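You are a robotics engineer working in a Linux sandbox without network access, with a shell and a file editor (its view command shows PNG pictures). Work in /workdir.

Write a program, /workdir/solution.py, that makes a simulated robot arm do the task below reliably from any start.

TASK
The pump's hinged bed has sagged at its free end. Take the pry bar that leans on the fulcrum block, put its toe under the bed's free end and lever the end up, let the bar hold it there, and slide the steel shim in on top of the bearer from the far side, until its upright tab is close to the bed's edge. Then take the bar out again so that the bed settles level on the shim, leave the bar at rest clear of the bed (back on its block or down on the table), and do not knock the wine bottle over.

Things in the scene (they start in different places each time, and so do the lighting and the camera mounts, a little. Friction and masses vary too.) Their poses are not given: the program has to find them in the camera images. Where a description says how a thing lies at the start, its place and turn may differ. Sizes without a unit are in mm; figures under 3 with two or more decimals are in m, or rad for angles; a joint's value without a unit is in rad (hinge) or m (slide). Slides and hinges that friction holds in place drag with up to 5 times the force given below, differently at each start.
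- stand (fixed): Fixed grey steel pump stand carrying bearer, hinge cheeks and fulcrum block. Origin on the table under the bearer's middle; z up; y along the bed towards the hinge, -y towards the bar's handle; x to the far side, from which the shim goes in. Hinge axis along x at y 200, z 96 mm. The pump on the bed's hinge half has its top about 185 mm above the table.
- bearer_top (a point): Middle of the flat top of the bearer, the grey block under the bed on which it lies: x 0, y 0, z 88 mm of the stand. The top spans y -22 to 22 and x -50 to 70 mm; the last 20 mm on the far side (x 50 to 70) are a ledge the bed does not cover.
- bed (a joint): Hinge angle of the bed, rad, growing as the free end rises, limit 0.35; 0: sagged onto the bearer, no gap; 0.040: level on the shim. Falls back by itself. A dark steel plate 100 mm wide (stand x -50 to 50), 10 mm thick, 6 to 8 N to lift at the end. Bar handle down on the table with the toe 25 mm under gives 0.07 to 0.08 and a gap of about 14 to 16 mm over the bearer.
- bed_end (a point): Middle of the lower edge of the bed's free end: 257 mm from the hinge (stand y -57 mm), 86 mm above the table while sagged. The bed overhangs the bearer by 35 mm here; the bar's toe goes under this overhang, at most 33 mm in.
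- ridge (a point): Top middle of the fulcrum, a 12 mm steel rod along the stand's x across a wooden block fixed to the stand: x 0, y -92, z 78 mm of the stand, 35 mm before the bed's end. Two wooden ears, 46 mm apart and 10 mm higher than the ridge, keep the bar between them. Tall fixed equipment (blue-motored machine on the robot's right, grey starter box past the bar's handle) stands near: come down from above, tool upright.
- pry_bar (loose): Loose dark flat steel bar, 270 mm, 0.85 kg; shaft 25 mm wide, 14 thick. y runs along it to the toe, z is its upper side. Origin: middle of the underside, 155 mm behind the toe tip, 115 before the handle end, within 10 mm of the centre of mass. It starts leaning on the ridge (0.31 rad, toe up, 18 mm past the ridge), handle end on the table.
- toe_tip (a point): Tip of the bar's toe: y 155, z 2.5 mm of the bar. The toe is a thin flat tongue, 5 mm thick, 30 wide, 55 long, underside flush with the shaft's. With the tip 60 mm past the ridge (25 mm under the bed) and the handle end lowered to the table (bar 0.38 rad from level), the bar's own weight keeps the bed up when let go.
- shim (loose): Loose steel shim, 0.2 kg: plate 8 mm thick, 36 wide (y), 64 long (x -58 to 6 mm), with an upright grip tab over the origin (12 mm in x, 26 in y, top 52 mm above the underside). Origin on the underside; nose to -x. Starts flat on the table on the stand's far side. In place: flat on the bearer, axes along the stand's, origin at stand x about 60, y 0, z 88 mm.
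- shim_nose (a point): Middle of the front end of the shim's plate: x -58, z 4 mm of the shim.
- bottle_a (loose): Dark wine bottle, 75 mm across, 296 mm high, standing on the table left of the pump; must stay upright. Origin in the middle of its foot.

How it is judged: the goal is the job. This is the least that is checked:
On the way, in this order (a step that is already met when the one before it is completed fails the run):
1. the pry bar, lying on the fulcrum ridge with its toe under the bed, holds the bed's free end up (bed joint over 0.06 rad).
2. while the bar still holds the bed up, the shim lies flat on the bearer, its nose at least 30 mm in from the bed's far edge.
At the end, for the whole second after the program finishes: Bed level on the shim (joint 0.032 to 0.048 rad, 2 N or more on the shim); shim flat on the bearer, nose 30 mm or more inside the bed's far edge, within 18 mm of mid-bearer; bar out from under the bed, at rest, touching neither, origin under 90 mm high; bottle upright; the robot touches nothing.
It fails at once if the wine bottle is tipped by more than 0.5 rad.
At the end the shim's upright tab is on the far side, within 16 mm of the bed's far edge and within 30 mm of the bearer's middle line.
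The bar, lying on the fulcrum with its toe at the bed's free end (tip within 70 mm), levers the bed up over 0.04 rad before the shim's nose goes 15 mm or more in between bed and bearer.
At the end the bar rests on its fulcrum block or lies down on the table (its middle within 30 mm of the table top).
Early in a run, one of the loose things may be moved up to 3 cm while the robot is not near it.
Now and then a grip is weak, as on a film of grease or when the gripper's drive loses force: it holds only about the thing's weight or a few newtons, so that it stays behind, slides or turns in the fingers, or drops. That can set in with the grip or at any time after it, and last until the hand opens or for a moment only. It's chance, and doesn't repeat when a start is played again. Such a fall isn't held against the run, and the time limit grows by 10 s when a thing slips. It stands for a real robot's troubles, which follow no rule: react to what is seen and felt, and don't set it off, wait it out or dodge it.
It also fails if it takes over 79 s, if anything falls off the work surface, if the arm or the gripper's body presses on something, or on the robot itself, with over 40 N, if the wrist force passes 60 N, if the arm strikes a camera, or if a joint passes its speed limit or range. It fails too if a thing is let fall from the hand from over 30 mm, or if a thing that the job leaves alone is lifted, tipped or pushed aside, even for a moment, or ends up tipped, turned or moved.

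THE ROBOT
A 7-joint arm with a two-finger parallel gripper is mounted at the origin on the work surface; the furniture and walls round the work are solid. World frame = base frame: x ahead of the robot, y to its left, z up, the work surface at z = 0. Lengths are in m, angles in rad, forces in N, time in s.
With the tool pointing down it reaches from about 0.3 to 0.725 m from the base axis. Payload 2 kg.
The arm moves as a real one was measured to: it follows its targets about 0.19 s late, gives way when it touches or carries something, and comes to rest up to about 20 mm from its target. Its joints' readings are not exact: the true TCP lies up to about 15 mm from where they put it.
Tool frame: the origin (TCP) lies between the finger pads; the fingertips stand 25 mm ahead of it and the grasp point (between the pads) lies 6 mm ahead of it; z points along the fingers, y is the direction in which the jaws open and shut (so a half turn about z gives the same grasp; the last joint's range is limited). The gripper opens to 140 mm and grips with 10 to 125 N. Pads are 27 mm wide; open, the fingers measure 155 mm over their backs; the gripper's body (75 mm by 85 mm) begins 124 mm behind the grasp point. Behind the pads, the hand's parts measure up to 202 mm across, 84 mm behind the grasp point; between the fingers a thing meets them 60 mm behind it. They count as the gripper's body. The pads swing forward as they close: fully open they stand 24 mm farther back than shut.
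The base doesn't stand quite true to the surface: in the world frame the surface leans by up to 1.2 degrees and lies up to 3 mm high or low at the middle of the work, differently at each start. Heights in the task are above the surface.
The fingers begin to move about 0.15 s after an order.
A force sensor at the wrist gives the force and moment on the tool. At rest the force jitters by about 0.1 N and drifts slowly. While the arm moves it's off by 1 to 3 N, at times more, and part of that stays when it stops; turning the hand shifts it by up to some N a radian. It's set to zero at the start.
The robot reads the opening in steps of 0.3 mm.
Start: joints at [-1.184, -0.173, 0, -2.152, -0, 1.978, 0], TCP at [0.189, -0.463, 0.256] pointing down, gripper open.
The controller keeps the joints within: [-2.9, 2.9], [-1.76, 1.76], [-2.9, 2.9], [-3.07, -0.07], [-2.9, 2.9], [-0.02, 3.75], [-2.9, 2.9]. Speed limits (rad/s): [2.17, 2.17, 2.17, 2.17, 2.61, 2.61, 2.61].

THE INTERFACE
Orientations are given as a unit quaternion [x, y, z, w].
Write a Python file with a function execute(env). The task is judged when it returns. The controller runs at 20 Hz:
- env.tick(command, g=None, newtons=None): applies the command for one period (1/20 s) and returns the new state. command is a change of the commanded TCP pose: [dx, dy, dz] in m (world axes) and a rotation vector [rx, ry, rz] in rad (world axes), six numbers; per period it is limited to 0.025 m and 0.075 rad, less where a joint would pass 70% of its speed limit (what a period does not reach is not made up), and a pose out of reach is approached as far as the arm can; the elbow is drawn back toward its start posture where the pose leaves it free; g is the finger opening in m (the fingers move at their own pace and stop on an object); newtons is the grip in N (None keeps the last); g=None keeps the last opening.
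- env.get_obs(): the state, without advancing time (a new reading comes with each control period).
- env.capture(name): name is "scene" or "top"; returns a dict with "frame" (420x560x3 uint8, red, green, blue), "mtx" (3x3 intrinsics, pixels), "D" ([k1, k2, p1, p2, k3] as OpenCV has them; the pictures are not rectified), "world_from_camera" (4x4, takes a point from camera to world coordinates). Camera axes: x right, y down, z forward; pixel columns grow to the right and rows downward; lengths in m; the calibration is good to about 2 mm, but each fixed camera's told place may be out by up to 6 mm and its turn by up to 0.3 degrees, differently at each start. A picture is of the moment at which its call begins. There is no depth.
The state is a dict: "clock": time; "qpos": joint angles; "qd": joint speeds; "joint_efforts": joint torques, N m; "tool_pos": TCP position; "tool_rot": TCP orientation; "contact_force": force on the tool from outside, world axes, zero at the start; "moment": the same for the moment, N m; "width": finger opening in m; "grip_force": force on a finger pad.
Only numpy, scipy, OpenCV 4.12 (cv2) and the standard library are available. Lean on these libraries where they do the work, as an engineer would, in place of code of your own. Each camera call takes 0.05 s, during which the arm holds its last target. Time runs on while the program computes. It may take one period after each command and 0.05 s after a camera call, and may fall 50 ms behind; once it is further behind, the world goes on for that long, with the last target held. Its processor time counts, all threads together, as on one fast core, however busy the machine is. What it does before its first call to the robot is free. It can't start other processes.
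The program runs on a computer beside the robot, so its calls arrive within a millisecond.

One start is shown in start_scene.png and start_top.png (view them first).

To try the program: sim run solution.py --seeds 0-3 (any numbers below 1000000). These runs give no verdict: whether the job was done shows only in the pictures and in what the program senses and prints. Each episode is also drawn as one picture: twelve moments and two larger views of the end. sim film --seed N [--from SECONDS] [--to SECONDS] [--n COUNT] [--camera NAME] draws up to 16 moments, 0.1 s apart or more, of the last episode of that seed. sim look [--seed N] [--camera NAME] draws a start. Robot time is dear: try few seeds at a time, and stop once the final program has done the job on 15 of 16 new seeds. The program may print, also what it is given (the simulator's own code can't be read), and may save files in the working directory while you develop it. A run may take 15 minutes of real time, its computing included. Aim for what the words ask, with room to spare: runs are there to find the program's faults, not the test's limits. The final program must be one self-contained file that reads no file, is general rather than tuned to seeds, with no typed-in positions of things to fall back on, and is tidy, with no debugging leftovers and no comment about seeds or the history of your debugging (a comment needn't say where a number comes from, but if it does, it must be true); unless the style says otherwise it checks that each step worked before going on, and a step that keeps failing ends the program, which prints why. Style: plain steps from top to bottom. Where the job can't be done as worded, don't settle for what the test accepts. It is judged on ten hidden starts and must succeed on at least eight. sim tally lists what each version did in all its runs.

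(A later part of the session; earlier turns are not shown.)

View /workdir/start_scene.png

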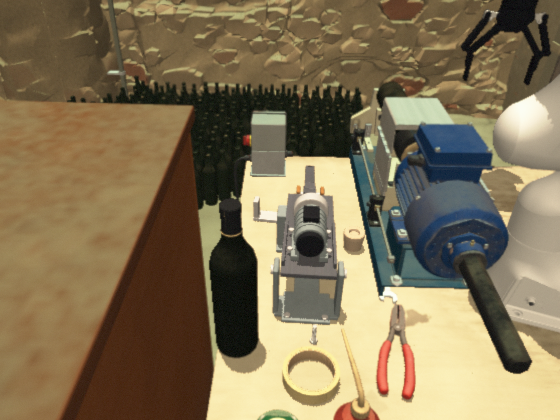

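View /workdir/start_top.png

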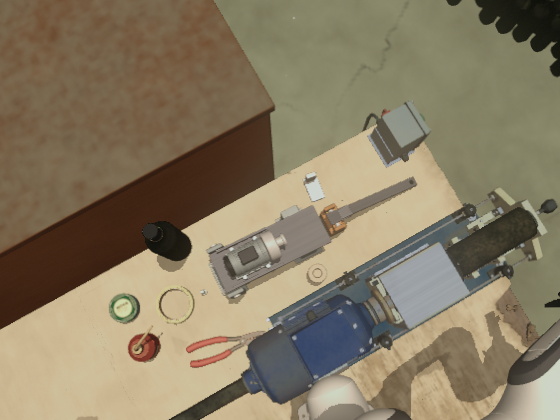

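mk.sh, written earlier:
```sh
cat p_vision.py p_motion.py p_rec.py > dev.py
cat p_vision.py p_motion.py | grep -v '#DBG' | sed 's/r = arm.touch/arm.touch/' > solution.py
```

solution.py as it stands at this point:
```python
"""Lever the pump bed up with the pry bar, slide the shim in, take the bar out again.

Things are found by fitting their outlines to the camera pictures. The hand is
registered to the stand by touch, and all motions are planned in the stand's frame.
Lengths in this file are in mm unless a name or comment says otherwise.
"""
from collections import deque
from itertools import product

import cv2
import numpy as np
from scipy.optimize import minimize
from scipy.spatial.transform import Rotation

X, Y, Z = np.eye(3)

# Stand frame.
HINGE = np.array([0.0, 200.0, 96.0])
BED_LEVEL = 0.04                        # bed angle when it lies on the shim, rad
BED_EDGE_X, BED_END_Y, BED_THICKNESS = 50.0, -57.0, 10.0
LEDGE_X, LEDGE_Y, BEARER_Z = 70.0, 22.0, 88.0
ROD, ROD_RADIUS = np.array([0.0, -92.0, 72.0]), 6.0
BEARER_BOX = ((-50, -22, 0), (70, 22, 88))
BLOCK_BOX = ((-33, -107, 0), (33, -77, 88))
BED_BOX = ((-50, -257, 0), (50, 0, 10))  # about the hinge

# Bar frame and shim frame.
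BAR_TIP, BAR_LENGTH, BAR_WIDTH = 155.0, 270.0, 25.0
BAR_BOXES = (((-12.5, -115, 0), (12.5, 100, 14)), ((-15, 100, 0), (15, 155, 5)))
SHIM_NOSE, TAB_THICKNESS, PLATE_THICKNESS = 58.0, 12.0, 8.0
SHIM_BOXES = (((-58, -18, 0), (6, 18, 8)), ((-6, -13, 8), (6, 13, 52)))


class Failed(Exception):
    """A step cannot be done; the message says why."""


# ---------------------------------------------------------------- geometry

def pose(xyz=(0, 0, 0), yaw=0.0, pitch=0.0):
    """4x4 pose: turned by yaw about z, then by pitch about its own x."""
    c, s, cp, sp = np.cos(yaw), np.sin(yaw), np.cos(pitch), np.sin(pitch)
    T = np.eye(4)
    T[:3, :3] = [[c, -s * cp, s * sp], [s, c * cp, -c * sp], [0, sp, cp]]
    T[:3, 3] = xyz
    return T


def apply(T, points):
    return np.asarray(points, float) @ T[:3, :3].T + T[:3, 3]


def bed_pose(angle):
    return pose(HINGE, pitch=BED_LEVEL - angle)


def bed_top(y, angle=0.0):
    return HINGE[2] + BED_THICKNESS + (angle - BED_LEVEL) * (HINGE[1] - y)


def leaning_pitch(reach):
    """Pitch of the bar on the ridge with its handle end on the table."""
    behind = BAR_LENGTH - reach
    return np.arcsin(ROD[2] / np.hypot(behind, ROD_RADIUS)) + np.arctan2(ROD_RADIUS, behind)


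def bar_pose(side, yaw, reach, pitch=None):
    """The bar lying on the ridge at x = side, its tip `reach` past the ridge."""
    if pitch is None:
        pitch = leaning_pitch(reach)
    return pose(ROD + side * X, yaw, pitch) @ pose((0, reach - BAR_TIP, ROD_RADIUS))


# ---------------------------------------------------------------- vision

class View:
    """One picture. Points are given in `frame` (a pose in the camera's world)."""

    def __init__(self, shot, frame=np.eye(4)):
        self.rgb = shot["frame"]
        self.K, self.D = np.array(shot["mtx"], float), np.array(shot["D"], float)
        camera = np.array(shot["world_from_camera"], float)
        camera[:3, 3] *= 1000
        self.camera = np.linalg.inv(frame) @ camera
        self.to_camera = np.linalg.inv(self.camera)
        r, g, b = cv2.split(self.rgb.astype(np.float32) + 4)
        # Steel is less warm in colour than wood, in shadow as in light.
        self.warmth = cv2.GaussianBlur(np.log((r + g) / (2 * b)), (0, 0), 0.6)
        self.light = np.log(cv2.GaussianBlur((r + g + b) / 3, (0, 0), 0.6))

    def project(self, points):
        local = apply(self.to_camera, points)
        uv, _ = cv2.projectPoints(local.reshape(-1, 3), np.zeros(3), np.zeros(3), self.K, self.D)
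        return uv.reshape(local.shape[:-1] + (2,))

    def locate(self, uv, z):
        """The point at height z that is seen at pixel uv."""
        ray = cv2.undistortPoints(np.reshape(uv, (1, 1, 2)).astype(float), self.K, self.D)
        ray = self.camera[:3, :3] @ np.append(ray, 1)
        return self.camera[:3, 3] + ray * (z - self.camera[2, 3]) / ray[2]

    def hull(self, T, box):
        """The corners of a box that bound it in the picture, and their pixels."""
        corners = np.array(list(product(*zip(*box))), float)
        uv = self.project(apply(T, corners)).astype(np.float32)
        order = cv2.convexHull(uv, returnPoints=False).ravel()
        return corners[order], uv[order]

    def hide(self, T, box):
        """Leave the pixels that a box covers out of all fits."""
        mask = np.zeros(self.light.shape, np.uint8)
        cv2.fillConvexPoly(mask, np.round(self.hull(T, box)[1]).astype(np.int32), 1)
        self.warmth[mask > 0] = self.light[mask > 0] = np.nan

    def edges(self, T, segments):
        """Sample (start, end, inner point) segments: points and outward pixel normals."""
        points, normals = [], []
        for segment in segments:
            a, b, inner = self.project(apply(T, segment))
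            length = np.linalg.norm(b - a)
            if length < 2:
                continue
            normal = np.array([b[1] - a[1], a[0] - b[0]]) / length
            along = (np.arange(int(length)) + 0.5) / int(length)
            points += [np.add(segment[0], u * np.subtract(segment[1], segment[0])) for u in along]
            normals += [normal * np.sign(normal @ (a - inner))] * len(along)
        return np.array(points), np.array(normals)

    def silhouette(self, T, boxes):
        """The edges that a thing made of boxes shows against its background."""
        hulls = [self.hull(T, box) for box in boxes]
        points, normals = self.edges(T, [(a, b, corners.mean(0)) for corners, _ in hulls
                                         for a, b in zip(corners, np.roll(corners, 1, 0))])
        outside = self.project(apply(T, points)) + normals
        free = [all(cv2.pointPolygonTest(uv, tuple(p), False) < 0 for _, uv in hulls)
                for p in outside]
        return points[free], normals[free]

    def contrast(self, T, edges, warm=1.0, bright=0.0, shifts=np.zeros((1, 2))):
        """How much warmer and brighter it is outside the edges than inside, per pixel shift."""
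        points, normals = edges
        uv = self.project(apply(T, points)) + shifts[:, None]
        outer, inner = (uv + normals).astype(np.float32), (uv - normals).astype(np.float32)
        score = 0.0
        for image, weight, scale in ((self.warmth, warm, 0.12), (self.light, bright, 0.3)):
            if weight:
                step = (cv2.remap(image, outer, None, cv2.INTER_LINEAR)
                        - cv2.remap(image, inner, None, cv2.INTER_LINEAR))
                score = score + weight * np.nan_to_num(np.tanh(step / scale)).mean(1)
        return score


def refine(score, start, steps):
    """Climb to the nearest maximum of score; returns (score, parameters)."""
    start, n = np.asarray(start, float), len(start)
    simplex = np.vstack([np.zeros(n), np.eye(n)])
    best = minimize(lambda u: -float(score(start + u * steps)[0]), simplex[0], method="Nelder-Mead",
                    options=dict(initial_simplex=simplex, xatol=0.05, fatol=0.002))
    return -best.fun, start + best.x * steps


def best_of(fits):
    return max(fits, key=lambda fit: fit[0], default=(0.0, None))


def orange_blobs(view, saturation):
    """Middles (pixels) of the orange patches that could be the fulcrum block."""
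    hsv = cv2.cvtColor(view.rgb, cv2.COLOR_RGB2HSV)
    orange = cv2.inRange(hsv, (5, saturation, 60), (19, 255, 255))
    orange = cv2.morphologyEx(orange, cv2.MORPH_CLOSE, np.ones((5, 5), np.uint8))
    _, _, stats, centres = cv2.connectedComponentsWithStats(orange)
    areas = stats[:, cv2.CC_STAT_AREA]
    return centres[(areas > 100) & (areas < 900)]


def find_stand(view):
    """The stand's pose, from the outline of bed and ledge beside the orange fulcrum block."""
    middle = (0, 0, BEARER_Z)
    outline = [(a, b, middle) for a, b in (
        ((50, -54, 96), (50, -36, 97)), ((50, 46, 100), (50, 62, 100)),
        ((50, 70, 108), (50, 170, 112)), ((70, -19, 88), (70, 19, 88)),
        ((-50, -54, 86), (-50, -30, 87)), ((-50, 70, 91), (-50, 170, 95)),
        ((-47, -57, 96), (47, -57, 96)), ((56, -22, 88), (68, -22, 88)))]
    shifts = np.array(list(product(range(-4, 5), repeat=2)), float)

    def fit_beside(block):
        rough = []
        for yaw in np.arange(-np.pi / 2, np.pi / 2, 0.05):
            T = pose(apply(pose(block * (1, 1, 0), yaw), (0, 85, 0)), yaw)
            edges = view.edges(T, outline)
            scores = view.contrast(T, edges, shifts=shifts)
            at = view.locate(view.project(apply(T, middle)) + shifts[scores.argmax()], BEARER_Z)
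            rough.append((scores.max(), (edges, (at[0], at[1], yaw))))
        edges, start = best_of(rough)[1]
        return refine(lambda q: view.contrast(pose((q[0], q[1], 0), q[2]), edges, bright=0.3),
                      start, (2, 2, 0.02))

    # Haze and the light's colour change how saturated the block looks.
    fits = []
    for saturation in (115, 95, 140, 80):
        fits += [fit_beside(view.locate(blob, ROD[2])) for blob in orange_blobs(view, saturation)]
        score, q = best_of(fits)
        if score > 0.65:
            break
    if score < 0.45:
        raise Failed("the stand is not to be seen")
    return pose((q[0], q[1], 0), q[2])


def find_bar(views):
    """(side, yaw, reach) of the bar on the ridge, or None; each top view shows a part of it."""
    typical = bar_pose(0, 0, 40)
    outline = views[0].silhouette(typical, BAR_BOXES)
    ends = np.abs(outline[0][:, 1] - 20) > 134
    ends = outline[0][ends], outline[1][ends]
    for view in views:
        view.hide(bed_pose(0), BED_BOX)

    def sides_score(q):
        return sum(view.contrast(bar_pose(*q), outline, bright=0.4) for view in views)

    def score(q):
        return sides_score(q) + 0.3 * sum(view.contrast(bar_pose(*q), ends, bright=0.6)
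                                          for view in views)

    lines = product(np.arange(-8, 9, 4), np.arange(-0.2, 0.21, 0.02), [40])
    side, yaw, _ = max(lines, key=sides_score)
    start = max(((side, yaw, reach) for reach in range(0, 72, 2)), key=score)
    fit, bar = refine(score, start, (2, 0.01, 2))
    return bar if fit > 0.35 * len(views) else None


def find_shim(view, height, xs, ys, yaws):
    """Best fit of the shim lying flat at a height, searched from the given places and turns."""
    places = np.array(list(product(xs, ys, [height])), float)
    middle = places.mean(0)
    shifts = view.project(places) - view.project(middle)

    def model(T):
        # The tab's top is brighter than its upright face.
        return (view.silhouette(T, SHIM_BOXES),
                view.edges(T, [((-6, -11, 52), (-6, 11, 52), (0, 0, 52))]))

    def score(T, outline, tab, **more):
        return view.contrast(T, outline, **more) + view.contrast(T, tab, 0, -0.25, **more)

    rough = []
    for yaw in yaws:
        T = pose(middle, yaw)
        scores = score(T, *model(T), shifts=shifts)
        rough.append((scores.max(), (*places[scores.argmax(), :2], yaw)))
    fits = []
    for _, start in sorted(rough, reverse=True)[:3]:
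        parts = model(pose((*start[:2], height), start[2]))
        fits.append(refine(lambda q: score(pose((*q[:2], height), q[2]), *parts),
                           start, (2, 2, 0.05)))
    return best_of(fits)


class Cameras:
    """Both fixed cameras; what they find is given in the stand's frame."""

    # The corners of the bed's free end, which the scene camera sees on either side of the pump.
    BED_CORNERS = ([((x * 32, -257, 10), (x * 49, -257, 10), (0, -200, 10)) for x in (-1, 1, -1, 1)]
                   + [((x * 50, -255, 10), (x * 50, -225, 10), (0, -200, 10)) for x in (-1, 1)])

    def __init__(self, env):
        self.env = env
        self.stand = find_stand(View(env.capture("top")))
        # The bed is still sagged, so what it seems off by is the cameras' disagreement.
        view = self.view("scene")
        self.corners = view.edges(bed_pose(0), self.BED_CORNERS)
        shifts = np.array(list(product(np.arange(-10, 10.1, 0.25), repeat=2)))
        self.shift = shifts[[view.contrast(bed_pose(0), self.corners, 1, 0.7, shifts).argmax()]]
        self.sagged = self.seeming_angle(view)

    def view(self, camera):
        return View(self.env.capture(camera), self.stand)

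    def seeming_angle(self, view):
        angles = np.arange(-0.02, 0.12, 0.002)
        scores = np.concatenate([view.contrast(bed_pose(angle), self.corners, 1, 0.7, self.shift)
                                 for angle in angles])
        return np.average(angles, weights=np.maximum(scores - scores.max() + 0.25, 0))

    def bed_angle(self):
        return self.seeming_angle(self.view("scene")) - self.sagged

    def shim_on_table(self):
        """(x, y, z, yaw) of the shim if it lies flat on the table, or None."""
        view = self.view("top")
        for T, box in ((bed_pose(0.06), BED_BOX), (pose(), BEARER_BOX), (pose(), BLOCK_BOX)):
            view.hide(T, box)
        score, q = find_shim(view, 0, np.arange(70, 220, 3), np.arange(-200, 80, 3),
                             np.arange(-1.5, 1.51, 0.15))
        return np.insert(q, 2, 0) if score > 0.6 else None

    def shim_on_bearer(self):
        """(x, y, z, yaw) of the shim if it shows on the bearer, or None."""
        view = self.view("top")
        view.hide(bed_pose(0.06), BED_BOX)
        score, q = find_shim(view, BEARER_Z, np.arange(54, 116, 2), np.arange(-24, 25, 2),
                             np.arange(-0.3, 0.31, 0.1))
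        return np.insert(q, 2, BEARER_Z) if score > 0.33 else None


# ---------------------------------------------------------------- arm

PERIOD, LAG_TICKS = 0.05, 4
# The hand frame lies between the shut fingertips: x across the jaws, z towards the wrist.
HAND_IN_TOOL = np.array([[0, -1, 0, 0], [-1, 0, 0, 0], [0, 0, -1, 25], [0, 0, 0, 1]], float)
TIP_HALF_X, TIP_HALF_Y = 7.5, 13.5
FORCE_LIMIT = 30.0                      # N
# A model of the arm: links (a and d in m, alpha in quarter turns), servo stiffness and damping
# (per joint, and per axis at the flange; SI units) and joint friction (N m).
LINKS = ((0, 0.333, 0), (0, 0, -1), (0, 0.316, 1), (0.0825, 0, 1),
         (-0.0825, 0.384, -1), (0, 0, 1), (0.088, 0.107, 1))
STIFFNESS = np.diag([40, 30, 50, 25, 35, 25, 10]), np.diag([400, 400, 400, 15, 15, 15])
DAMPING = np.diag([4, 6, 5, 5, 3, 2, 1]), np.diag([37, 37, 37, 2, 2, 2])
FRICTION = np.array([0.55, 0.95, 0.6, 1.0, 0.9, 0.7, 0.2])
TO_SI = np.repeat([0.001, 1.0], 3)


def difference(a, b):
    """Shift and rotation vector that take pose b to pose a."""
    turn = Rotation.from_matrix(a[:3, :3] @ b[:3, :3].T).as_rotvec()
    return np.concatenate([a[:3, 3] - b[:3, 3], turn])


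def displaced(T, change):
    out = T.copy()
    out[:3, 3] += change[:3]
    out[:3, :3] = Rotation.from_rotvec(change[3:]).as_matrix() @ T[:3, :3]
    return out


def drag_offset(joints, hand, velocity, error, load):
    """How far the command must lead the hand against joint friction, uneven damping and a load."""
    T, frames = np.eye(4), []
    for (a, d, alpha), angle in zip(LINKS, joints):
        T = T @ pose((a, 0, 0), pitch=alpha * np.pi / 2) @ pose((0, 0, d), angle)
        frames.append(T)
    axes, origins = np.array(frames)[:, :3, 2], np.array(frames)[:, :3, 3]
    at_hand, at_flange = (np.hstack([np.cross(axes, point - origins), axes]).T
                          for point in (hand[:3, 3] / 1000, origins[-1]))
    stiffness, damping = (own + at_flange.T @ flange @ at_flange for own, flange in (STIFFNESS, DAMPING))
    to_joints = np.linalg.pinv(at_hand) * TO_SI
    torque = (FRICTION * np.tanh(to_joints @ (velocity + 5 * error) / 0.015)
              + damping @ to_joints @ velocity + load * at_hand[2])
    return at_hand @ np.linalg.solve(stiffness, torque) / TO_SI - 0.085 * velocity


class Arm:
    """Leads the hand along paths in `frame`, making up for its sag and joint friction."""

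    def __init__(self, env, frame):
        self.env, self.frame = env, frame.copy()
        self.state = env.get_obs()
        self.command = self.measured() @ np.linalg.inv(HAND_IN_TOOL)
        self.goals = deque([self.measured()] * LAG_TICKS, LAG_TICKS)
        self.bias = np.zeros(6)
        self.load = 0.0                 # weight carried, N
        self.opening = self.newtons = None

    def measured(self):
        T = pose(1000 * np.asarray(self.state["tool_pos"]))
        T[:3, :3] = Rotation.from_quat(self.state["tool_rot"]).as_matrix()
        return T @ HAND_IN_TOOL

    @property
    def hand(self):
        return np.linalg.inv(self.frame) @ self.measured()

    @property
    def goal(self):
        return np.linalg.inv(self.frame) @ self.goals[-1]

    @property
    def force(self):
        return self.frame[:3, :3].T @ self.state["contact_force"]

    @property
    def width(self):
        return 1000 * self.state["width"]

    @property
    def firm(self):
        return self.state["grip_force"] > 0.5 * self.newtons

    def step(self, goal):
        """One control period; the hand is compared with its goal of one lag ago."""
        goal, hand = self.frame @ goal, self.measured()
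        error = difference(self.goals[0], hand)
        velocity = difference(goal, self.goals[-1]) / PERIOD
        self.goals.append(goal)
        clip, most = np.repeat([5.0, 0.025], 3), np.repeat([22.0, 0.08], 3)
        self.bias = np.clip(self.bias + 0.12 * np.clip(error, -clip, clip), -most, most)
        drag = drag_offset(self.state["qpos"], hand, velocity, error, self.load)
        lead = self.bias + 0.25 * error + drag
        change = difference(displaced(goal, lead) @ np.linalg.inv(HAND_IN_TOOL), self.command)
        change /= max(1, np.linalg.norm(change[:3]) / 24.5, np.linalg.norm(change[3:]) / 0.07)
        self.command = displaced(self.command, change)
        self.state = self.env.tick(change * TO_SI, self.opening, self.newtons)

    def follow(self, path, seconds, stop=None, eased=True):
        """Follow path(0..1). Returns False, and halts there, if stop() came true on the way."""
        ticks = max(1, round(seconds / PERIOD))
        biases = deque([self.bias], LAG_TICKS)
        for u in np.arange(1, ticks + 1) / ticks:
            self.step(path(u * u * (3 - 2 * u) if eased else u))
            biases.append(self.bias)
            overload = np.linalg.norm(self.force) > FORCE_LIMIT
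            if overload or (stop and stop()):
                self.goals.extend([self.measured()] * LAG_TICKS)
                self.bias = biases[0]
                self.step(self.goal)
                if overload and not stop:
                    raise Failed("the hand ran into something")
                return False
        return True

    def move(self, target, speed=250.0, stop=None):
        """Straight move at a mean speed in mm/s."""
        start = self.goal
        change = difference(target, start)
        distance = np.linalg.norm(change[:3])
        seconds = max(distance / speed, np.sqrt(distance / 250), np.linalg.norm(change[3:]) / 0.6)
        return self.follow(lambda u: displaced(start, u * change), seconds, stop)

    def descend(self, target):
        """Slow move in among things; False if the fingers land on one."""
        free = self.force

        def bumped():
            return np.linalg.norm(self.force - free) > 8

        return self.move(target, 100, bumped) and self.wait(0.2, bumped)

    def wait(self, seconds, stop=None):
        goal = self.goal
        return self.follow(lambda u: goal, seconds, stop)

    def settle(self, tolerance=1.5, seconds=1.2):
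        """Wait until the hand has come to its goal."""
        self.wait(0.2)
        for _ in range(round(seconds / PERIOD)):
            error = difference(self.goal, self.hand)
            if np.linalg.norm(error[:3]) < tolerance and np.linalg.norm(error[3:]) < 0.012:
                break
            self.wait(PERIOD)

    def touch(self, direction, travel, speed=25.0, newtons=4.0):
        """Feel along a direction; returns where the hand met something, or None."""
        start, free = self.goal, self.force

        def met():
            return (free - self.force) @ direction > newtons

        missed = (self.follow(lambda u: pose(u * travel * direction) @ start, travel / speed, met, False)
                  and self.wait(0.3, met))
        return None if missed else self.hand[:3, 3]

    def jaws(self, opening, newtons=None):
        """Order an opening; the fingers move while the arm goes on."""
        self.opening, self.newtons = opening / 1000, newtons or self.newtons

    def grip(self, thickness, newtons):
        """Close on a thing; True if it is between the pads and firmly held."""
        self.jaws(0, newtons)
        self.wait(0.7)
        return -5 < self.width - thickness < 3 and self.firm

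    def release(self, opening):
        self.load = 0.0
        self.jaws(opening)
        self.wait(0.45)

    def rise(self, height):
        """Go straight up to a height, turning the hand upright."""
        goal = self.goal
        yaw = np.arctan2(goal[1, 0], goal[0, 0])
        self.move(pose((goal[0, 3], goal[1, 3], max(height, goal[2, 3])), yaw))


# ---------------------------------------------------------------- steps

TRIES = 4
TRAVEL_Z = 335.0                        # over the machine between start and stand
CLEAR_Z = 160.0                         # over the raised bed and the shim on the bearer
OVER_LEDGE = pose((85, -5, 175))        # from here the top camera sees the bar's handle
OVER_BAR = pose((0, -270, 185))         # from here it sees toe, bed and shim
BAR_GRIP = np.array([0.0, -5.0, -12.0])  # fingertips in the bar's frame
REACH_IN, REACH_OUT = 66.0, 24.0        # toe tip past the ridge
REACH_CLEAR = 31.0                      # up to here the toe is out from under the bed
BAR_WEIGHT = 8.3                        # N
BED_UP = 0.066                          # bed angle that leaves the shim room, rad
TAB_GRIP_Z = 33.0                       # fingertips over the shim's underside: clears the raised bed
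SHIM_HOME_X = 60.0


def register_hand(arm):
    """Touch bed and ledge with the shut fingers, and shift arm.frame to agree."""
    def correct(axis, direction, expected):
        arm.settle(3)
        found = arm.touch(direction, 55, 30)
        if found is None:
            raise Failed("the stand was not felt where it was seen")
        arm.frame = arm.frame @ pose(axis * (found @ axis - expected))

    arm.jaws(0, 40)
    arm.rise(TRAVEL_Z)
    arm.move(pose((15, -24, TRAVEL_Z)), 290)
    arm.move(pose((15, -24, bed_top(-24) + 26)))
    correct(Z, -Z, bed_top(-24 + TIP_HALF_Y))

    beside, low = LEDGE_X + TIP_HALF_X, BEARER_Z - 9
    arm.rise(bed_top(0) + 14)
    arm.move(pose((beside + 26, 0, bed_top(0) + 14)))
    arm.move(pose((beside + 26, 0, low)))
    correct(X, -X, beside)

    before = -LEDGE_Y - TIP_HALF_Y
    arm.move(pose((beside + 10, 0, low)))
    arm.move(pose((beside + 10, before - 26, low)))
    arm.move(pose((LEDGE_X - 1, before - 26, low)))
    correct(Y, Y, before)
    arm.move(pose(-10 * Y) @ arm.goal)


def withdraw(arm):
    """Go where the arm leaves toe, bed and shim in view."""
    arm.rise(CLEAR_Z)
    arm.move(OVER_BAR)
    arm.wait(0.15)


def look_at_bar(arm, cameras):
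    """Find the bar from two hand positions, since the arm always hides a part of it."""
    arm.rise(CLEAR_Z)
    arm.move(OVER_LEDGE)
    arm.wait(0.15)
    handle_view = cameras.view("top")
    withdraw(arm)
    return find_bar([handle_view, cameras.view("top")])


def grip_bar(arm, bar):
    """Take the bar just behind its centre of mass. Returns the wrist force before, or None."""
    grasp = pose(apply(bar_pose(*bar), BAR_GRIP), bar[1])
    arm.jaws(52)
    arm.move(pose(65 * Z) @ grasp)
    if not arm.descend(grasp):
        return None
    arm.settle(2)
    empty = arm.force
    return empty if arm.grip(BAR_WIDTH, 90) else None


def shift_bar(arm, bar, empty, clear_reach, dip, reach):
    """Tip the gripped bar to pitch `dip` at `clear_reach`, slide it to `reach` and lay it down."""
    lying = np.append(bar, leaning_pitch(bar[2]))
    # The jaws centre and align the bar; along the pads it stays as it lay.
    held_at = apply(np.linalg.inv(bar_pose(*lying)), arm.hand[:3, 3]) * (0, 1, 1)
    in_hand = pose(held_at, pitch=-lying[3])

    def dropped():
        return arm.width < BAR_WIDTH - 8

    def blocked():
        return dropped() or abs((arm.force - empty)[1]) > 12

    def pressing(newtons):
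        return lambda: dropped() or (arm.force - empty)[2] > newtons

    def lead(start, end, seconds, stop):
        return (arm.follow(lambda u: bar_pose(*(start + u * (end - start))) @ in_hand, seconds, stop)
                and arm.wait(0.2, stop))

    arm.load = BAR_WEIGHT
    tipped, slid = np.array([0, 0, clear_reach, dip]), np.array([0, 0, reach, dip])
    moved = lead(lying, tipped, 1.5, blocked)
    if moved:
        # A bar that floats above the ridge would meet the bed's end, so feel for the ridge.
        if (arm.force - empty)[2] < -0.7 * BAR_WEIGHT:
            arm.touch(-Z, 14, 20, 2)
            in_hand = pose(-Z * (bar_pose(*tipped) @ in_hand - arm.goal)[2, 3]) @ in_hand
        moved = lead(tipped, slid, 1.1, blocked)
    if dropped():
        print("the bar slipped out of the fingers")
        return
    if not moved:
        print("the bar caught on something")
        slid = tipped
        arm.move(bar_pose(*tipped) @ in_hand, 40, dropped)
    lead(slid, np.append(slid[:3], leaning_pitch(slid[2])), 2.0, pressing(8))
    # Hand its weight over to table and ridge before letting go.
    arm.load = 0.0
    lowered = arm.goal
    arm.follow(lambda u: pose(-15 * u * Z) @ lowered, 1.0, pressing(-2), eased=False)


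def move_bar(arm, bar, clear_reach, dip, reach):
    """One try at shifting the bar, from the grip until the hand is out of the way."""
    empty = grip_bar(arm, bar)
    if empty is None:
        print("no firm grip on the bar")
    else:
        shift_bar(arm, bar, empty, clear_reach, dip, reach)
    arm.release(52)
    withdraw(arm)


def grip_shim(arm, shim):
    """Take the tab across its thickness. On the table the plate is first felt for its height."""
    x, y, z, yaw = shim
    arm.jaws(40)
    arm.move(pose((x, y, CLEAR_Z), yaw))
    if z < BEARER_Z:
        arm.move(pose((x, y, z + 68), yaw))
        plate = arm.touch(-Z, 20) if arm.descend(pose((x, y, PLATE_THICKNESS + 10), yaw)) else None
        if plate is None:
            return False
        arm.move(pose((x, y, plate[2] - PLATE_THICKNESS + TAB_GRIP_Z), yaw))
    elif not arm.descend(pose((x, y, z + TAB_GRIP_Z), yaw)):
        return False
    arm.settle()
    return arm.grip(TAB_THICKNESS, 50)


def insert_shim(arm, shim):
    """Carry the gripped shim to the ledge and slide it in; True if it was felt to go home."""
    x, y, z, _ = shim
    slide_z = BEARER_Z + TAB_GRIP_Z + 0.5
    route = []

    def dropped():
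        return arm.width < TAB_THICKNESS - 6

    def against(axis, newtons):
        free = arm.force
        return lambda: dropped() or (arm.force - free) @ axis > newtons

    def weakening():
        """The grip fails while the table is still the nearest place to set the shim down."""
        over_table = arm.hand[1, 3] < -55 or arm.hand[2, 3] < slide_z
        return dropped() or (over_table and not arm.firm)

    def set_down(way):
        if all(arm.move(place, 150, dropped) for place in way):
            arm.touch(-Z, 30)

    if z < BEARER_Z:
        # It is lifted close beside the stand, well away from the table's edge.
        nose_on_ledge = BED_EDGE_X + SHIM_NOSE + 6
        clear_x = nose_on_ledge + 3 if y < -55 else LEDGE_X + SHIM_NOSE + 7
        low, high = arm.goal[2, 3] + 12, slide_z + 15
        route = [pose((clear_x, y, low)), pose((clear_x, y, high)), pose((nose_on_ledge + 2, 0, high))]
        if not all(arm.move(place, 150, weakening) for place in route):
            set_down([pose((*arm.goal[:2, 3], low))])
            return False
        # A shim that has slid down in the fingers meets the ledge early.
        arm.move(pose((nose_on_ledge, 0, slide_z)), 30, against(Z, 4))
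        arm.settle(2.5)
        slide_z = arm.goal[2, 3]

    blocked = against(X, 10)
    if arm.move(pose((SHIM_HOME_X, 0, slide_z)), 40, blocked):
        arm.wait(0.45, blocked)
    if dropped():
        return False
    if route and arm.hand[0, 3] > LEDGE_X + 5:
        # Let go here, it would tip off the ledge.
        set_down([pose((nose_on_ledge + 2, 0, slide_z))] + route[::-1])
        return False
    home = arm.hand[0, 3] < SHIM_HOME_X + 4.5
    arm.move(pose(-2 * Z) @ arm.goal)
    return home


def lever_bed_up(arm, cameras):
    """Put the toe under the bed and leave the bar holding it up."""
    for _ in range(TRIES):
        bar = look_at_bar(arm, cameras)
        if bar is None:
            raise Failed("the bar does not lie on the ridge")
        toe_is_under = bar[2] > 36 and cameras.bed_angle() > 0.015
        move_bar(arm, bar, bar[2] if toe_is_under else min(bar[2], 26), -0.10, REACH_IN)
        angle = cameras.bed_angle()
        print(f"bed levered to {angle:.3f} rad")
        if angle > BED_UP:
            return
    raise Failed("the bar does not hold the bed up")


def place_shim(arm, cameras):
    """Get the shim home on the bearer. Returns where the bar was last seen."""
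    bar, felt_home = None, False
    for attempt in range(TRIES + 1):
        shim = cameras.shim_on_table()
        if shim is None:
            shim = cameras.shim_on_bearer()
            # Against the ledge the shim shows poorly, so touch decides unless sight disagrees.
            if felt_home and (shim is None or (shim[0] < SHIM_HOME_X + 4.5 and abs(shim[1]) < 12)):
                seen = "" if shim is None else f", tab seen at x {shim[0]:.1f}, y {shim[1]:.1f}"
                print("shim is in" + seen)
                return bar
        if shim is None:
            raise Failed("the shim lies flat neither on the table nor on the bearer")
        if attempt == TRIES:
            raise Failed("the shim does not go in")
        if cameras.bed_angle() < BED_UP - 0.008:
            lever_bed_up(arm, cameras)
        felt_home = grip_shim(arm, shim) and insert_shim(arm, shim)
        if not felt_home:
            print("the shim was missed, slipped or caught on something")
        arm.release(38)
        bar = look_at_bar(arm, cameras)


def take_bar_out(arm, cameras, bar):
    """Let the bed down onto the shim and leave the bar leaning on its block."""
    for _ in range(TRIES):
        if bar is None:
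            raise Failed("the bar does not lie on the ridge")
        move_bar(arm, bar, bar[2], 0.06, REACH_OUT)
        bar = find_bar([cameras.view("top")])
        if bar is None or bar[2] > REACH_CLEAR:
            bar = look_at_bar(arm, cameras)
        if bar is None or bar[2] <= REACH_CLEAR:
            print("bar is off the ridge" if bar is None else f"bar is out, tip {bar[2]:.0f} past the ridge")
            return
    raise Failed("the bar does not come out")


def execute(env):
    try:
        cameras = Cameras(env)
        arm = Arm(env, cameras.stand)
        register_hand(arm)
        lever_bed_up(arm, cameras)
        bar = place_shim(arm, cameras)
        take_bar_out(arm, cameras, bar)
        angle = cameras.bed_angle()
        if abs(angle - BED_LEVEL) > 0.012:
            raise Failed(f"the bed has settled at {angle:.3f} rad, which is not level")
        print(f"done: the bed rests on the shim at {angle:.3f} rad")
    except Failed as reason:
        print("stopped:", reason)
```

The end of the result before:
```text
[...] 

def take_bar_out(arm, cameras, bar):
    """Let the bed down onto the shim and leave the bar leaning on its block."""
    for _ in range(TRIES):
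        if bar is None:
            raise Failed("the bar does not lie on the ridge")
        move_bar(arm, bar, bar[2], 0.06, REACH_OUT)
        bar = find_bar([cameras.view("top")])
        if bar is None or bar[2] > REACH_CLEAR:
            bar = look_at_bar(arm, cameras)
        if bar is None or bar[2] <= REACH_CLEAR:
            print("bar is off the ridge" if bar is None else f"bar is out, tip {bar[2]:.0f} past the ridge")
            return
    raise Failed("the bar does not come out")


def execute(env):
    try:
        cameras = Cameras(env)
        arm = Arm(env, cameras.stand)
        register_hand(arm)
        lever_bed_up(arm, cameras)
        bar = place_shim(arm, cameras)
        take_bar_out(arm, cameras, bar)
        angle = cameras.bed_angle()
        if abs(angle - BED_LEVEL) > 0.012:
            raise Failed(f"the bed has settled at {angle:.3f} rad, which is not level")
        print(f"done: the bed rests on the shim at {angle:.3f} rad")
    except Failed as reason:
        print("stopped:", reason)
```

```bash
cd /workdir; python3 - <<'E'
s=open('p_vision.py').read()
def rep(a,b):
    global s
    assert a in s,a
    s=s.replace(a,b)
rep("BED_EDGE_X, BED_END_Y, BED_THICKNESS = 50.0, -57.0, 10.0","BED_EDGE_X, BED_THICKNESS = 50.0, 10.0")
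rep('''def bed_top(y, angle=0.0):
    return HINGE[2] + BED_THICKNESS + (angle - BED_LEVEL) * (HINGE[1] - y)''','''def bed_top(y):
    """Height of the sagged bed's upper side."""
    return HINGE[2] + BED_THICKNESS - BED_LEVEL * (HINGE[1] - y)''')
rep('''on either side of the pump.
''','''on either side of the pump.
    # The end edges show the rise best and count twice.
''')
open('p_vision.py','w').write(s)
E
sh mk.sh; grep -n "DBG\|seed" solution.py; sim run solution.py --seeds 100-115
```

```text
seed 100: ran (46.23 s, 1.03 s of it while the program computed)
  peaks (forces smoothed over 0.04 s; joint_speed as a share of its limit): {'wrist_N': 9.3, 'joint_speed': 0.37}
  printed:
    bed levered to 0.081 rad
    shim is in, tab seen at x 60.5, y -0.6
    bar is out, tip 20 past the ridge
    done: the bed rests on the shim at 0.041 rad
seed 101: ran (46.33 s, 1.12 s of it while the program computed)
  peaks (forces smoothed over 0.04 s; joint_speed as a share of its limit): {'wrist_N': 10.74, 'joint_speed': 0.38}
  printed:
    bed levered to 0.082 rad
    shim is in, tab seen at x 59.5, y -0.7
    bar is out, tip 21 past the ridge
    done: the bed rests on the shim at 0.037 rad
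seed 102: ran (46.42 s, 0.92 s of it while the program computed)
  peaks (forces smoothed over 0.04 s; joint_speed as a share of its limit): {'wrist_N': 8.65, 'joint_speed': 0.38}
  printed:
    bed levered to 0.077 rad
    shim is in, tab seen at x 59.7, y -1.4
    bar is out, tip 20 past the ridge
    done: the bed rests on the shim at 0.040 rad
seed 103: ran (46.71 s, 1.11 s of it while the program computed)
  peaks (forces smoothed over 0.04 s; joint_speed as a share of its limit): {'wrist_N': 8.43, 'joint_speed': 0.38}
  printed:
    bed levered to 0.079 rad
    shim is in, tab seen at x 59.7, y -1.8
    bar is out, tip 20 past the ridge
    done: the bed rests on the shim at 0.040 rad
seed 104: ran (45.92 s, 0.97 s of it while the program computed)
  peaks (forces smoothed over 0.04 s; joint_speed as a share of its limit): {'wrist_N': 8.72, 'joint_speed': 0.37}
  printed:
    bed levered to 0.078 rad
    shim is in, tab seen at x 60.2, y -1.9
    bar is out, tip 18 past the ridge
    done: the bed rests on the shim at 0.045 rad
seed 105: ran (46.93 s, 1.23 s of it while the program computed)
  peaks (forces smoothed over 0.04 s; joint_speed as a share of its limit): {'wrist_N': 8.19, 'joint_speed': 0.37}
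  printed:
    bed levered to 0.085 rad
    shim is in, tab seen at x 60.5, y -1.6
    bar is out, tip 20 past the ridge
    done: the bed rests on the shim at 0.042 rad
seed 106: ran (56.76 s, 1.16 s of it while the program computed)
  peaks (forces smoothed over 0.04 s; joint_speed as a share of its limit): {'wrist_N': 11.36, 'joint_speed': 0.43}
  printed:
    bed levered to 0.074 rad
    the shim was missed, slipped or caught on something
    shim is in, tab seen at x 58.7, y -2.2
    bar is out, tip 23 past the ridge
    done: the bed rests on the shim at 0.039 rad
seed 107: ran (46.25 s, 1.15 s of it while the program computed)
  peaks (forces smoothed over 0.04 s; joint_speed as a share of its limit): {'wrist_N': 9.56, 'joint_speed': 0.38}
  printed:
    bed levered to 0.078 rad
    shim is in, tab seen at x 59.9, y 0.0
    bar is out, tip 21 past the ridge
    done: the bed rests on the shim at 0.039 rad
seed 108: ran (46.02 s, 1.02 s of it while the program computed)
  peaks (forces smoothed over 0.04 s; joint_speed as a share of its limit): {'wrist_N': 9.43, 'joint_speed': 0.37}
  printed:
    bed levered to 0.085 rad
    shim is in, tab seen at x 60.0, y -1.4
    bar is out, tip 21 past the ridge
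    done: the bed rests on the shim at 0.042 rad
seed 109: ran (46.29 s, 1.24 s of it while the program computed)
  peaks (forces smoothed over 0.04 s; joint_speed as a share of its limit): {'wrist_N': 9.09, 'joint_speed': 0.37}
  printed:
    bed levered to 0.095 rad
    shim is in, tab seen at x 60.3, y -0.2
    bar is out, tip 21 past the ridge
    done: the bed rests on the shim at 0.044 rad
seed 110: ran (45.32 s, 0.97 s of it while the program computed)
  peaks (forces smoothed over 0.04 s; joint_speed as a share of its limit): {'wrist_N': 8.34, 'joint_speed': 0.37}
  printed:
    bed levered to 0.078 rad
    shim is in, tab seen at x 59.6, y -0.9
    bar is out, tip 22 past the ridge
    done: the bed rests on the shim at 0.037 rad
seed 111: ran (63.17 s, 0.22 s of it while the program computed)
  peaks (forces smoothed over 0.04 s; joint_speed as a share of its limit): {'wrist_N': 12.55, 'joint_speed': 0.39}
  printed:
    bed levered to 0.016 rad
    bed levered to 0.015 rad
    bed levered to 0.015 rad
    bed levered to 0.014 rad
    stopped: the bar does not hold the bed up
seed 112: ran (45.84 s, 0.99 s of it while the program computed)
  peaks (forces smoothed over 0.04 s; joint_speed as a share of its limit): {'wrist_N': 11.41, 'joint_speed': 0.37}
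  printed:
    bed levered to 0.087 rad
    shim is in, tab seen at x 59.4, y -0.9
    bar is out, tip 22 past the ridge
    done: the bed rests on the shim at 0.039 rad
seed 113: ran (46.81 s, 1.21 s of it while the program computed)
  peaks (forces smoothed over 0.04 s; joint_speed as a share of its limit): {'wrist_N': 8.71, 'joint_speed': 0.37}
  printed:
    bed levered to 0.078 rad
    shim is in, tab seen at x 60.1, y -1.4
    bar is out, tip 21 past the ridge
    done: the bed rests on the shim at 0.041 rad
seed 114: ran (46.62 s, 1.27 s of it while the program computed)
  peaks (forces smoothed over 0.04 s; joint_speed as a share of its limit): {'wrist_N': 8.83, 'joint_speed': 0.43}
  printed:
    bed levered to 0.085 rad
    shim is in, tab seen at x 60.1, y -0.8
    bar is out, tip 22 past the ridge
    done: the bed rests on the shim at 0.041 rad
seed 115: ran (46.62 s, 1.37 s of it while the program computed)
  peaks (forces smoothed over 0.04 s; joint_speed as a share of its limit): {'wrist_N': 8.58, 'joint_speed': 0.38}
  printed:
    bed levered to 0.080 rad
    shim is in, tab seen at x 60.1, y -0.1
    bar is out, tip 20 past the ridge
    done: the bed rests on the shim at 0.042 rad
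seed 100 drawn, picture: /workdir/pics/film_79_100.png
seed 101 drawn, picture: /workdir/pics/film_79_101.png
seed 102 drawn, picture: /workdir/pics/film_79_102.png
seed 103 drawn, picture: /workdir/pics/film_79_103.png
seed 104 drawn, picture: /workdir/pics/film_79_104.png
seed 105 drawn, picture: /workdir/pics/film_79_105.png
seed 106 drawn, picture: /workdir/pics/film_79_106.png
seed 107 drawn, picture: /workdir/pics/film_79_107.png
seed 108 drawn, picture: /workdir/pics/film_79_108.png
seed 109 drawn, picture: /workdir/pics/film_79_109.png
seed 110 drawn, picture: /workdir/pics/film_79_110.png
seed 111 drawn, picture: /workdir/pics/film_79_111.png
seed 112 drawn, picture: /workdir/pics/film_79_112.png
seed 113 drawn, picture: /workdir/pics/film_79_113.png
seed 114 drawn, picture: /workdir/pics/film_79_114.png
seed 115 drawn, picture: /workdir/pics/film_79_115.png
16 run
```

View /workdir/pics/film_79_111.png

View /workdir/pics/film_79_106.png

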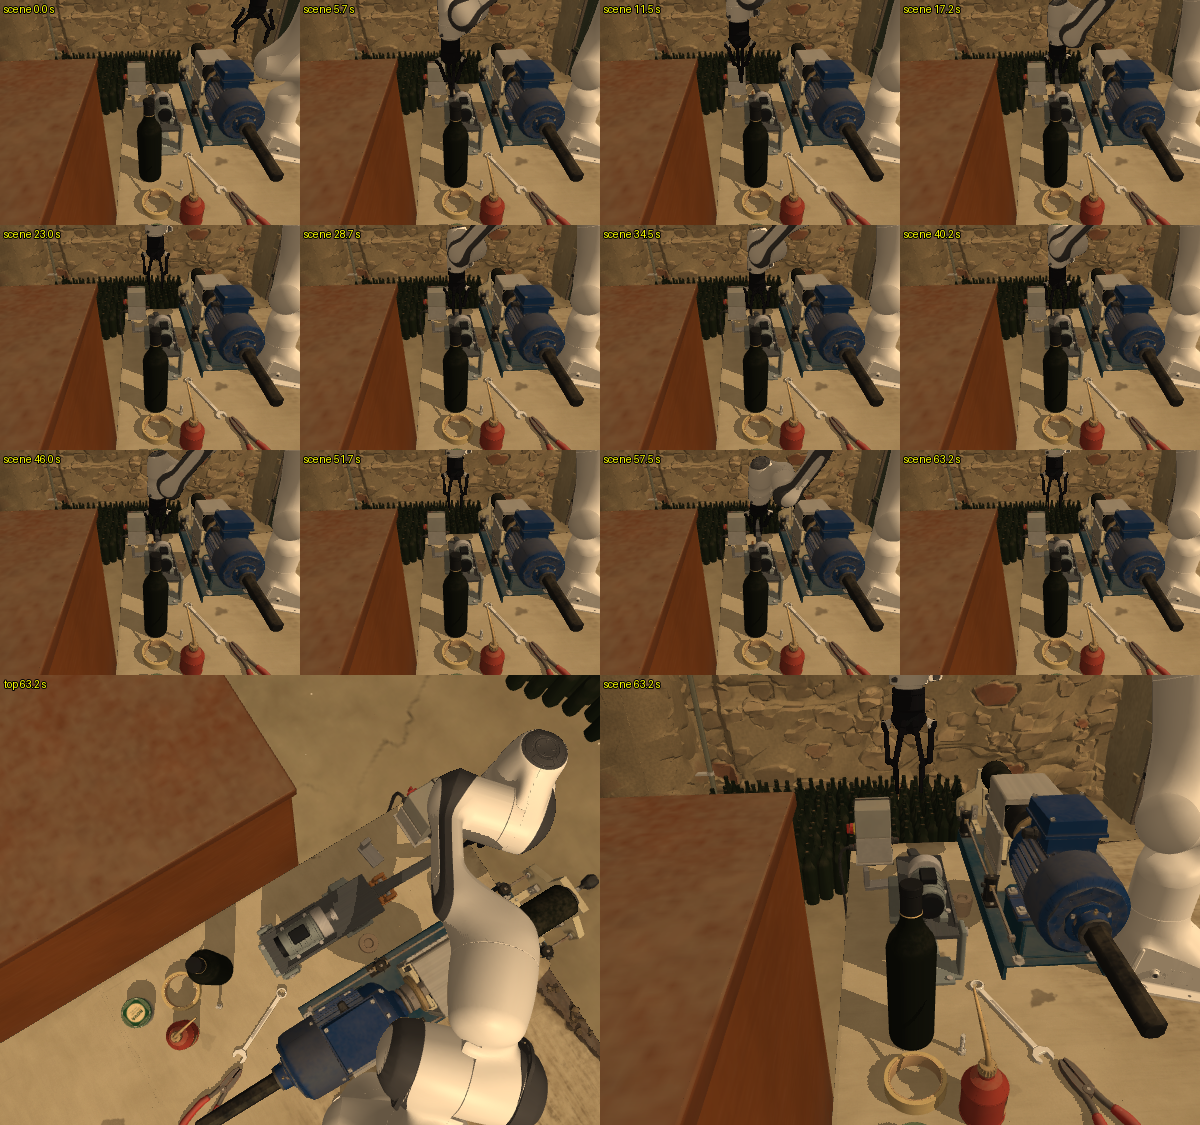

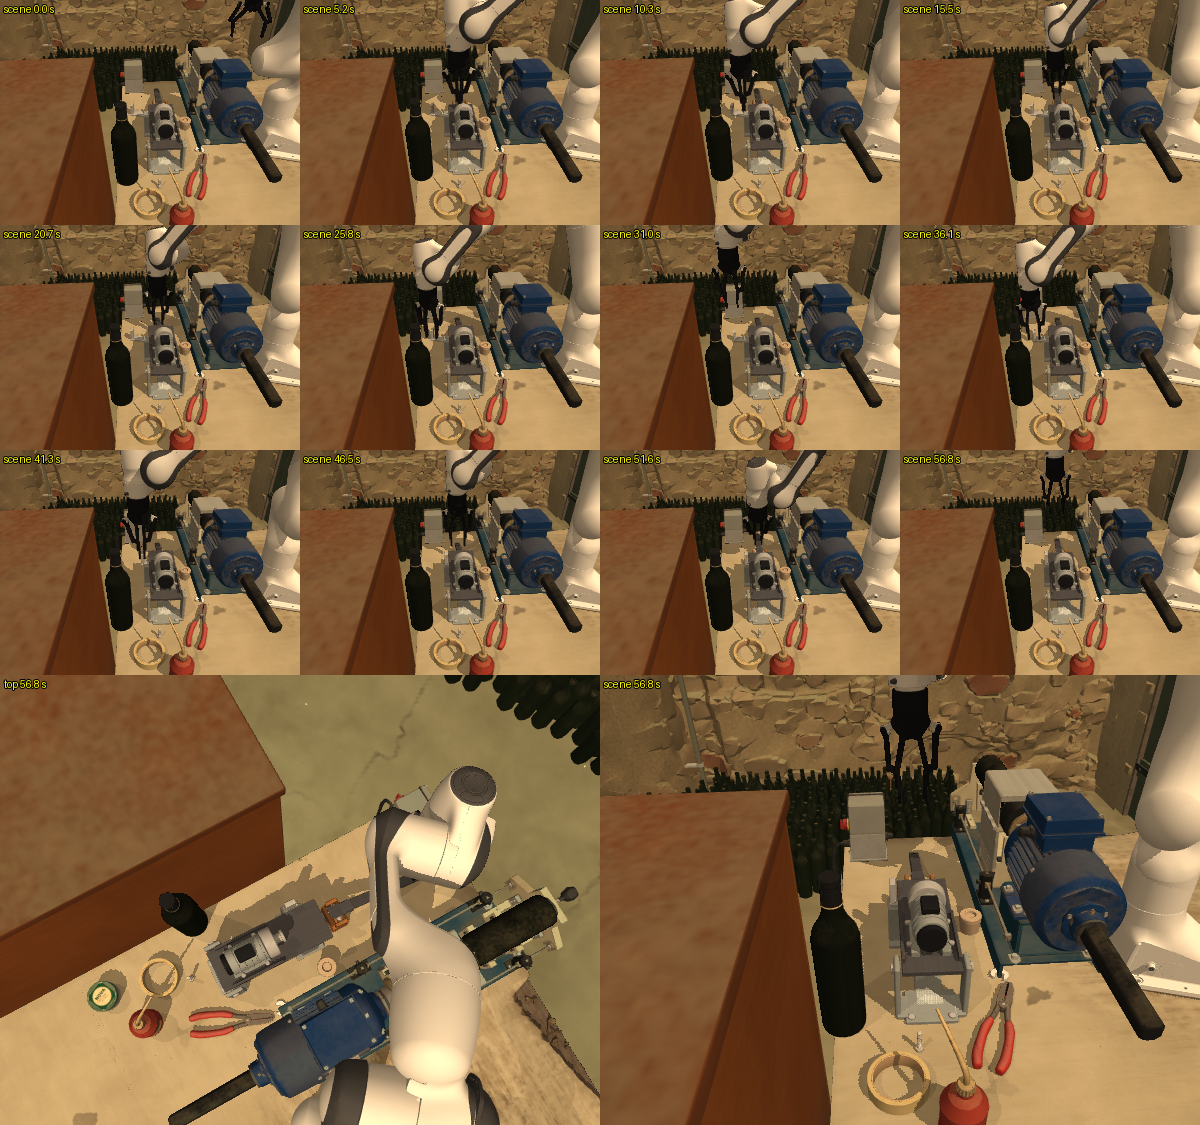

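```bash
cd /workdir; python3 - <<'E'
s=open('p_motion.py').read()
def rep(a,b):
    global s
    assert a in s,a
    s=s.replace(a,b)
a=s.index('def lever_bed_up');b=s.index('def place_shim')
s=s[:a]+'''def lever_bed_up(arm, cameras):
    """Put the toe under the bed and leave the bar holding it up."""
    bar = look_at_bar(arm, cameras)
    for _ in range(TRIES):
        if bar is None:
            raise Failed("the bar does not lie on the ridge")
        toe_is_under = bar[2] > 36 and (cameras.bed_is_hidden or cameras.bed_angle() > 0.015)
        slid_freely = move_bar(arm, bar, bar[2] if toe_is_under else min(bar[2], 26), -0.10, REACH_IN)
        angle = cameras.bed_angle()
        if angle > BED_UP and not cameras.bed_is_hidden:
            print(f"bed levered to {angle:.3f} rad")
            return
        # The bottle can hide the bed's corners. A toe that went all the way under lifts it, though.
        bar = look_at_bar(arm, cameras)
        if slid_freely and bar is not None and bar[2] > REACH_HOLDS:
            print(f"bed levered up, by the bar's place: tip {bar[2]:.0f} past the ridge")
            cameras.bed_is_hidden = True
            return
    raise Failed("the bar does not hold the bed up")


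'''+s[b:]
rep('''        if cameras.bed_angle() < BED_UP - 0.008:
''','''        if bar is not None and bar[2] < REACH_HOLDS - 4:
''')
rep('''    """One try at shifting the bar, from the grip until the hand is out of the way."""
    empty = grip_bar(arm, bar)
    if empty is None:
        print("no firm grip on the bar")
    else:
        shift_bar(arm, bar, empty, clear_reach, dip, reach)
    arm.release(52)
    withdraw(arm)
''','''    """One try at shifting the bar, ending with the hand out of the way; True if it slid freely."""
    empty = grip_bar(arm, bar)
    if empty is None:
        print("no firm grip on the bar")
    slid_freely = empty is not None and shift_bar(arm, bar, empty, clear_reach, dip, reach)
    arm.release(52)
    withdraw(arm)
    return slid_freely
''')
rep('''        print("the bar slipped out of the fingers")
        return
''','''        print("the bar slipped out of the fingers")
        return False
''')
rep('''pressing(-2), eased=False)
''','''pressing(-2), eased=False)
    return moved
''')
rep("REACH_CLEAR = 31.0 ","REACH_HOLDS = 60.0                      # from here on the toe holds the bed high enough\nREACH_CLEAR = 31.0 ")
a=s.index("        angle = cameras.bed_angle()\n        if abs(angle");b=s.index("    except Failed")
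s=s[:a]+"        check_level(cameras)\n"+s[b:]
rep('''def execute(env):''','''def check_level(cameras):
    if cameras.bed_is_hidden:
        print("done, but the bed's angle could not be read")
        return
    angle = cameras.bed_angle()
    if abs(angle - BED_LEVEL) > 0.012:
        raise Failed(f"the bed has settled at {angle:.3f} rad, which is not level")
    print(f"done: the bed rests on the shim at {angle:.3f} rad")


def execute(env):''')
open('p_motion.py','w').write(s)
s=open('p_vision.py').read()
rep("        self.sagged = self.seeming_angle(view)\n","        self.sagged = self.seeming_angle(view)\n        self.bed_is_hidden = False\n")
open('p_vision.py','w').write(s)
E
sh mk.sh; sim run solution.py --seeds 111;  sim run solution.py --seeds 200-215 | grep -v drawn; sim tally | tail -4
```

```text
seed 111: ran (49.91 s, 0.96 s of it while the program computed)
  peaks (forces smoothed over 0.04 s; joint_speed as a share of its limit): {'wrist_N': 11.88, 'joint_speed': 0.39}
  printed:
    bed levered up, by the bar's place: tip 67 past the ridge
    shim is in, tab seen at x 59.2, y -1.4
    bar is out, tip 20 past the ridge
    done, but the bed's angle could not be read
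seed 111 drawn, picture: /workdir/pics/film_80_111.png
1 run
seed 200: ran (63.32 s, 0.42 s of it while the program computed)
  peaks (forces smoothed over 0.04 s; joint_speed as a share of its limit): {'wrist_N': 17.72, 'joint_speed': 0.37}
  printed:
    the bar caught on something
    the bar caught on something
    the bar caught on something
    the bar caught on something
    stopped: the bar does not hold the bed up
seed 201: ran (55.57 s, 1.62 s of it while the program computed)
  peaks (forces smoothed over 0.04 s; joint_speed as a share of its limit): {'wrist_N': 10.75, 'joint_speed': 0.37}
  printed:
    bed levered to 0.081 rad
    the shim was missed, slipped or caught on something
    shim is in, tab seen at x 59.6, y -1.3
    bar is out, tip 20 past the ridge
    done: the bed rests on the shim at 0.042 rad
seed 202: ran (45.88 s, 0.82 s of it while the program computed)
  peaks (forces smoothed over 0.04 s; joint_speed as a share of its limit): {'wrist_N': 8.61, 'joint_speed': 0.38}
  printed:
    bed levered to 0.076 rad
    shim is in, tab seen at x 60.0, y -1.1
    bar is out, tip 20 past the ridge
    done: the bed rests on the shim at 0.042 rad
seed 203: ran (46.03 s, 1.02 s of it while the program computed)
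  peaks (forces smoothed over 0.04 s; joint_speed as a share of its limit): {'wrist_N': 8.23, 'joint_speed': 0.38}
  printed:
    bed levered to 0.087 rad
    shim is in, tab seen at x 59.4, y -1.4
    bar is out, tip 19 past the ridge
    done: the bed rests on the shim at 0.042 rad
seed 204: ran (46.3 s, 1.1 s of it while the program computed)
  peaks (forces smoothed over 0.04 s; joint_speed as a share of its limit): {'wrist_N': 8.47, 'joint_speed': 0.43}
  printed:
    bed levered to 0.079 rad
    shim is in, tab seen at x 59.1, y -1.6
    bar is out, tip 20 past the ridge
    done: the bed rests on the shim at 0.042 rad
seed 205: ran (45.79 s, 0.89 s of it while the program computed)
  peaks (forces smoothed over 0.04 s; joint_speed as a share of its limit): {'wrist_N': 9.43, 'joint_speed': 0.37}
  printed:
    bed levered to 0.084 rad
    shim is in, tab seen at x 59.6, y -0.4
    bar is out, tip 22 past the ridge
    done: the bed rests on the shim at 0.040 rad
seed 206: ran (46.08 s, 0.93 s of it while the program computed)
  peaks (forces smoothed over 0.04 s; joint_speed as a share of its limit): {'wrist_N': 11.74, 'joint_speed': 0.38}
  printed:
    bed levered to 0.076 rad
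    shim is in, tab seen at x 59.5, y -1.4
    bar is out, tip 23 past the ridge
    done: the bed rests on the shim at 0.038 rad
seed 207: ran (46.39 s, 1.39 s of it while the program computed)
  peaks (forces smoothed over 0.04 s; joint_speed as a share of its limit): {'wrist_N': 10.53, 'joint_speed': 0.37}
  printed:
    bed levered to 0.076 rad
    shim is in, tab seen at x 60.8, y -1.4
    bar is out, tip 22 past the ridge
    done: the bed rests on the shim at 0.039 rad
seed 208: ran (46.82 s, 1.37 s of it while the program computed)
  peaks (forces smoothed over 0.04 s; joint_speed as a share of its limit): {'wrist_N': 13.04, 'joint_speed': 0.37}
  printed:
    bed levered to 0.086 rad
    shim is in, tab seen at x 60.4, y -2.1
    bar is out, tip 19 past the ridge
    done: the bed rests on the shim at 0.043 rad
seed 209: ran (46.32 s, 0.92 s of it while the program computed)
  peaks (forces smoothed over 0.04 s; joint_speed as a share of its limit): {'wrist_N': 8.76, 'joint_speed': 0.37}
  printed:
    bed levered to 0.084 rad
    shim is in, tab seen at x 60.1, y -2.1
    bar is out, tip 21 past the ridge
    done: the bed rests on the shim at 0.041 rad
seed 210: ran (46.77 s, 1.12 s of it while the program computed)
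  peaks (forces smoothed over 0.04 s; joint_speed as a share of its limit): {'wrist_N': 9.5, 'joint_speed': 0.38}
  printed:
    bed levered to 0.082 rad
    shim is in, tab seen at x 59.3, y -1.5
    bar is out, tip 23 past the ridge
    done: the bed rests on the shim at 0.046 rad
seed 211: ran (46.36 s, 1.06 s of it while the program computed)
  peaks (forces smoothed over 0.04 s; joint_speed as a share of its limit): {'wrist_N': 9.13, 'joint_speed': 0.39}
  printed:
    bed levered to 0.077 rad
    shim is in, tab seen at x 59.4, y -1.4
    bar is out, tip 19 past the ridge
    done: the bed rests on the shim at 0.038 rad
seed 212: ran (46.67 s, 0.97 s of it while the program computed)
  peaks (forces smoothed over 0.04 s; joint_speed as a share of its limit): {'wrist_N': 8.76, 'joint_speed': 0.37}
  printed:
    bed levered to 0.085 rad
    shim is in
    bar is out, tip 22 past the ridge
    done: the bed rests on the shim at 0.039 rad
seed 213: ran (46.3 s, 1.3 s of it while the program computed)
  peaks (forces smoothed over 0.04 s; joint_speed as a share of its limit): {'wrist_N': 9.87, 'joint_speed': 0.37}
  printed:
    bed levered to 0.081 rad
    shim is in, tab seen at x 60.1, y -2.6
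    bar is out, tip 21 past the ridge
    done: the bed rests on the shim at 0.041 rad
seed 214: ran (46.67 s, 1.42 s of it while the program computed)
  peaks (forces smoothed over 0.04 s; joint_speed as a share of its limit): {'wrist_N': 8.31, 'joint_speed': 0.38}
  printed:
    bed levered to 0.075 rad
    shim is in, tab seen at x 58.9, y -0.5
    bar is out, tip 20 past the ridge
    done: the bed rests on the shim at 0.040 rad
seed 215: ran (46.02 s, 0.97 s of it while the program computed)
  peaks (forces smoothed over 0.04 s; joint_speed as a share of its limit): {'wrist_N': 8.7, 'joint_speed': 0.38}
  printed:
    bed levered to 0.076 rad
    shim is in, tab seen at x 61.2, y -1.0
    bar is out, tip 21 past the ridge
    done: the bed rests on the shim at 0.040 rad
16 run
version 9, dev.py: 2 runs, on seeds 9-10; peak wrist force 9 N, highest fall 0 mm, largest shift of a thing to be left alone 0 mm
version 10, dev.py: 3 runs, on seeds 9-10,13; peak wrist force 11 N, highest fall 0 mm, largest shift of a thing to be left alone 0 mm
version 11, solution.py: 16 runs, on seeds 100-115; peak wrist force 13 N, highest fall 0 mm, largest shift of a thing to be left alone 0 mm
version 12, solution.py as it stands: 17 runs, on seeds 111,200-215; peak wrist force 18 N, highest fall 0 mm, largest shift of a thing to be left alone 0 mm
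```

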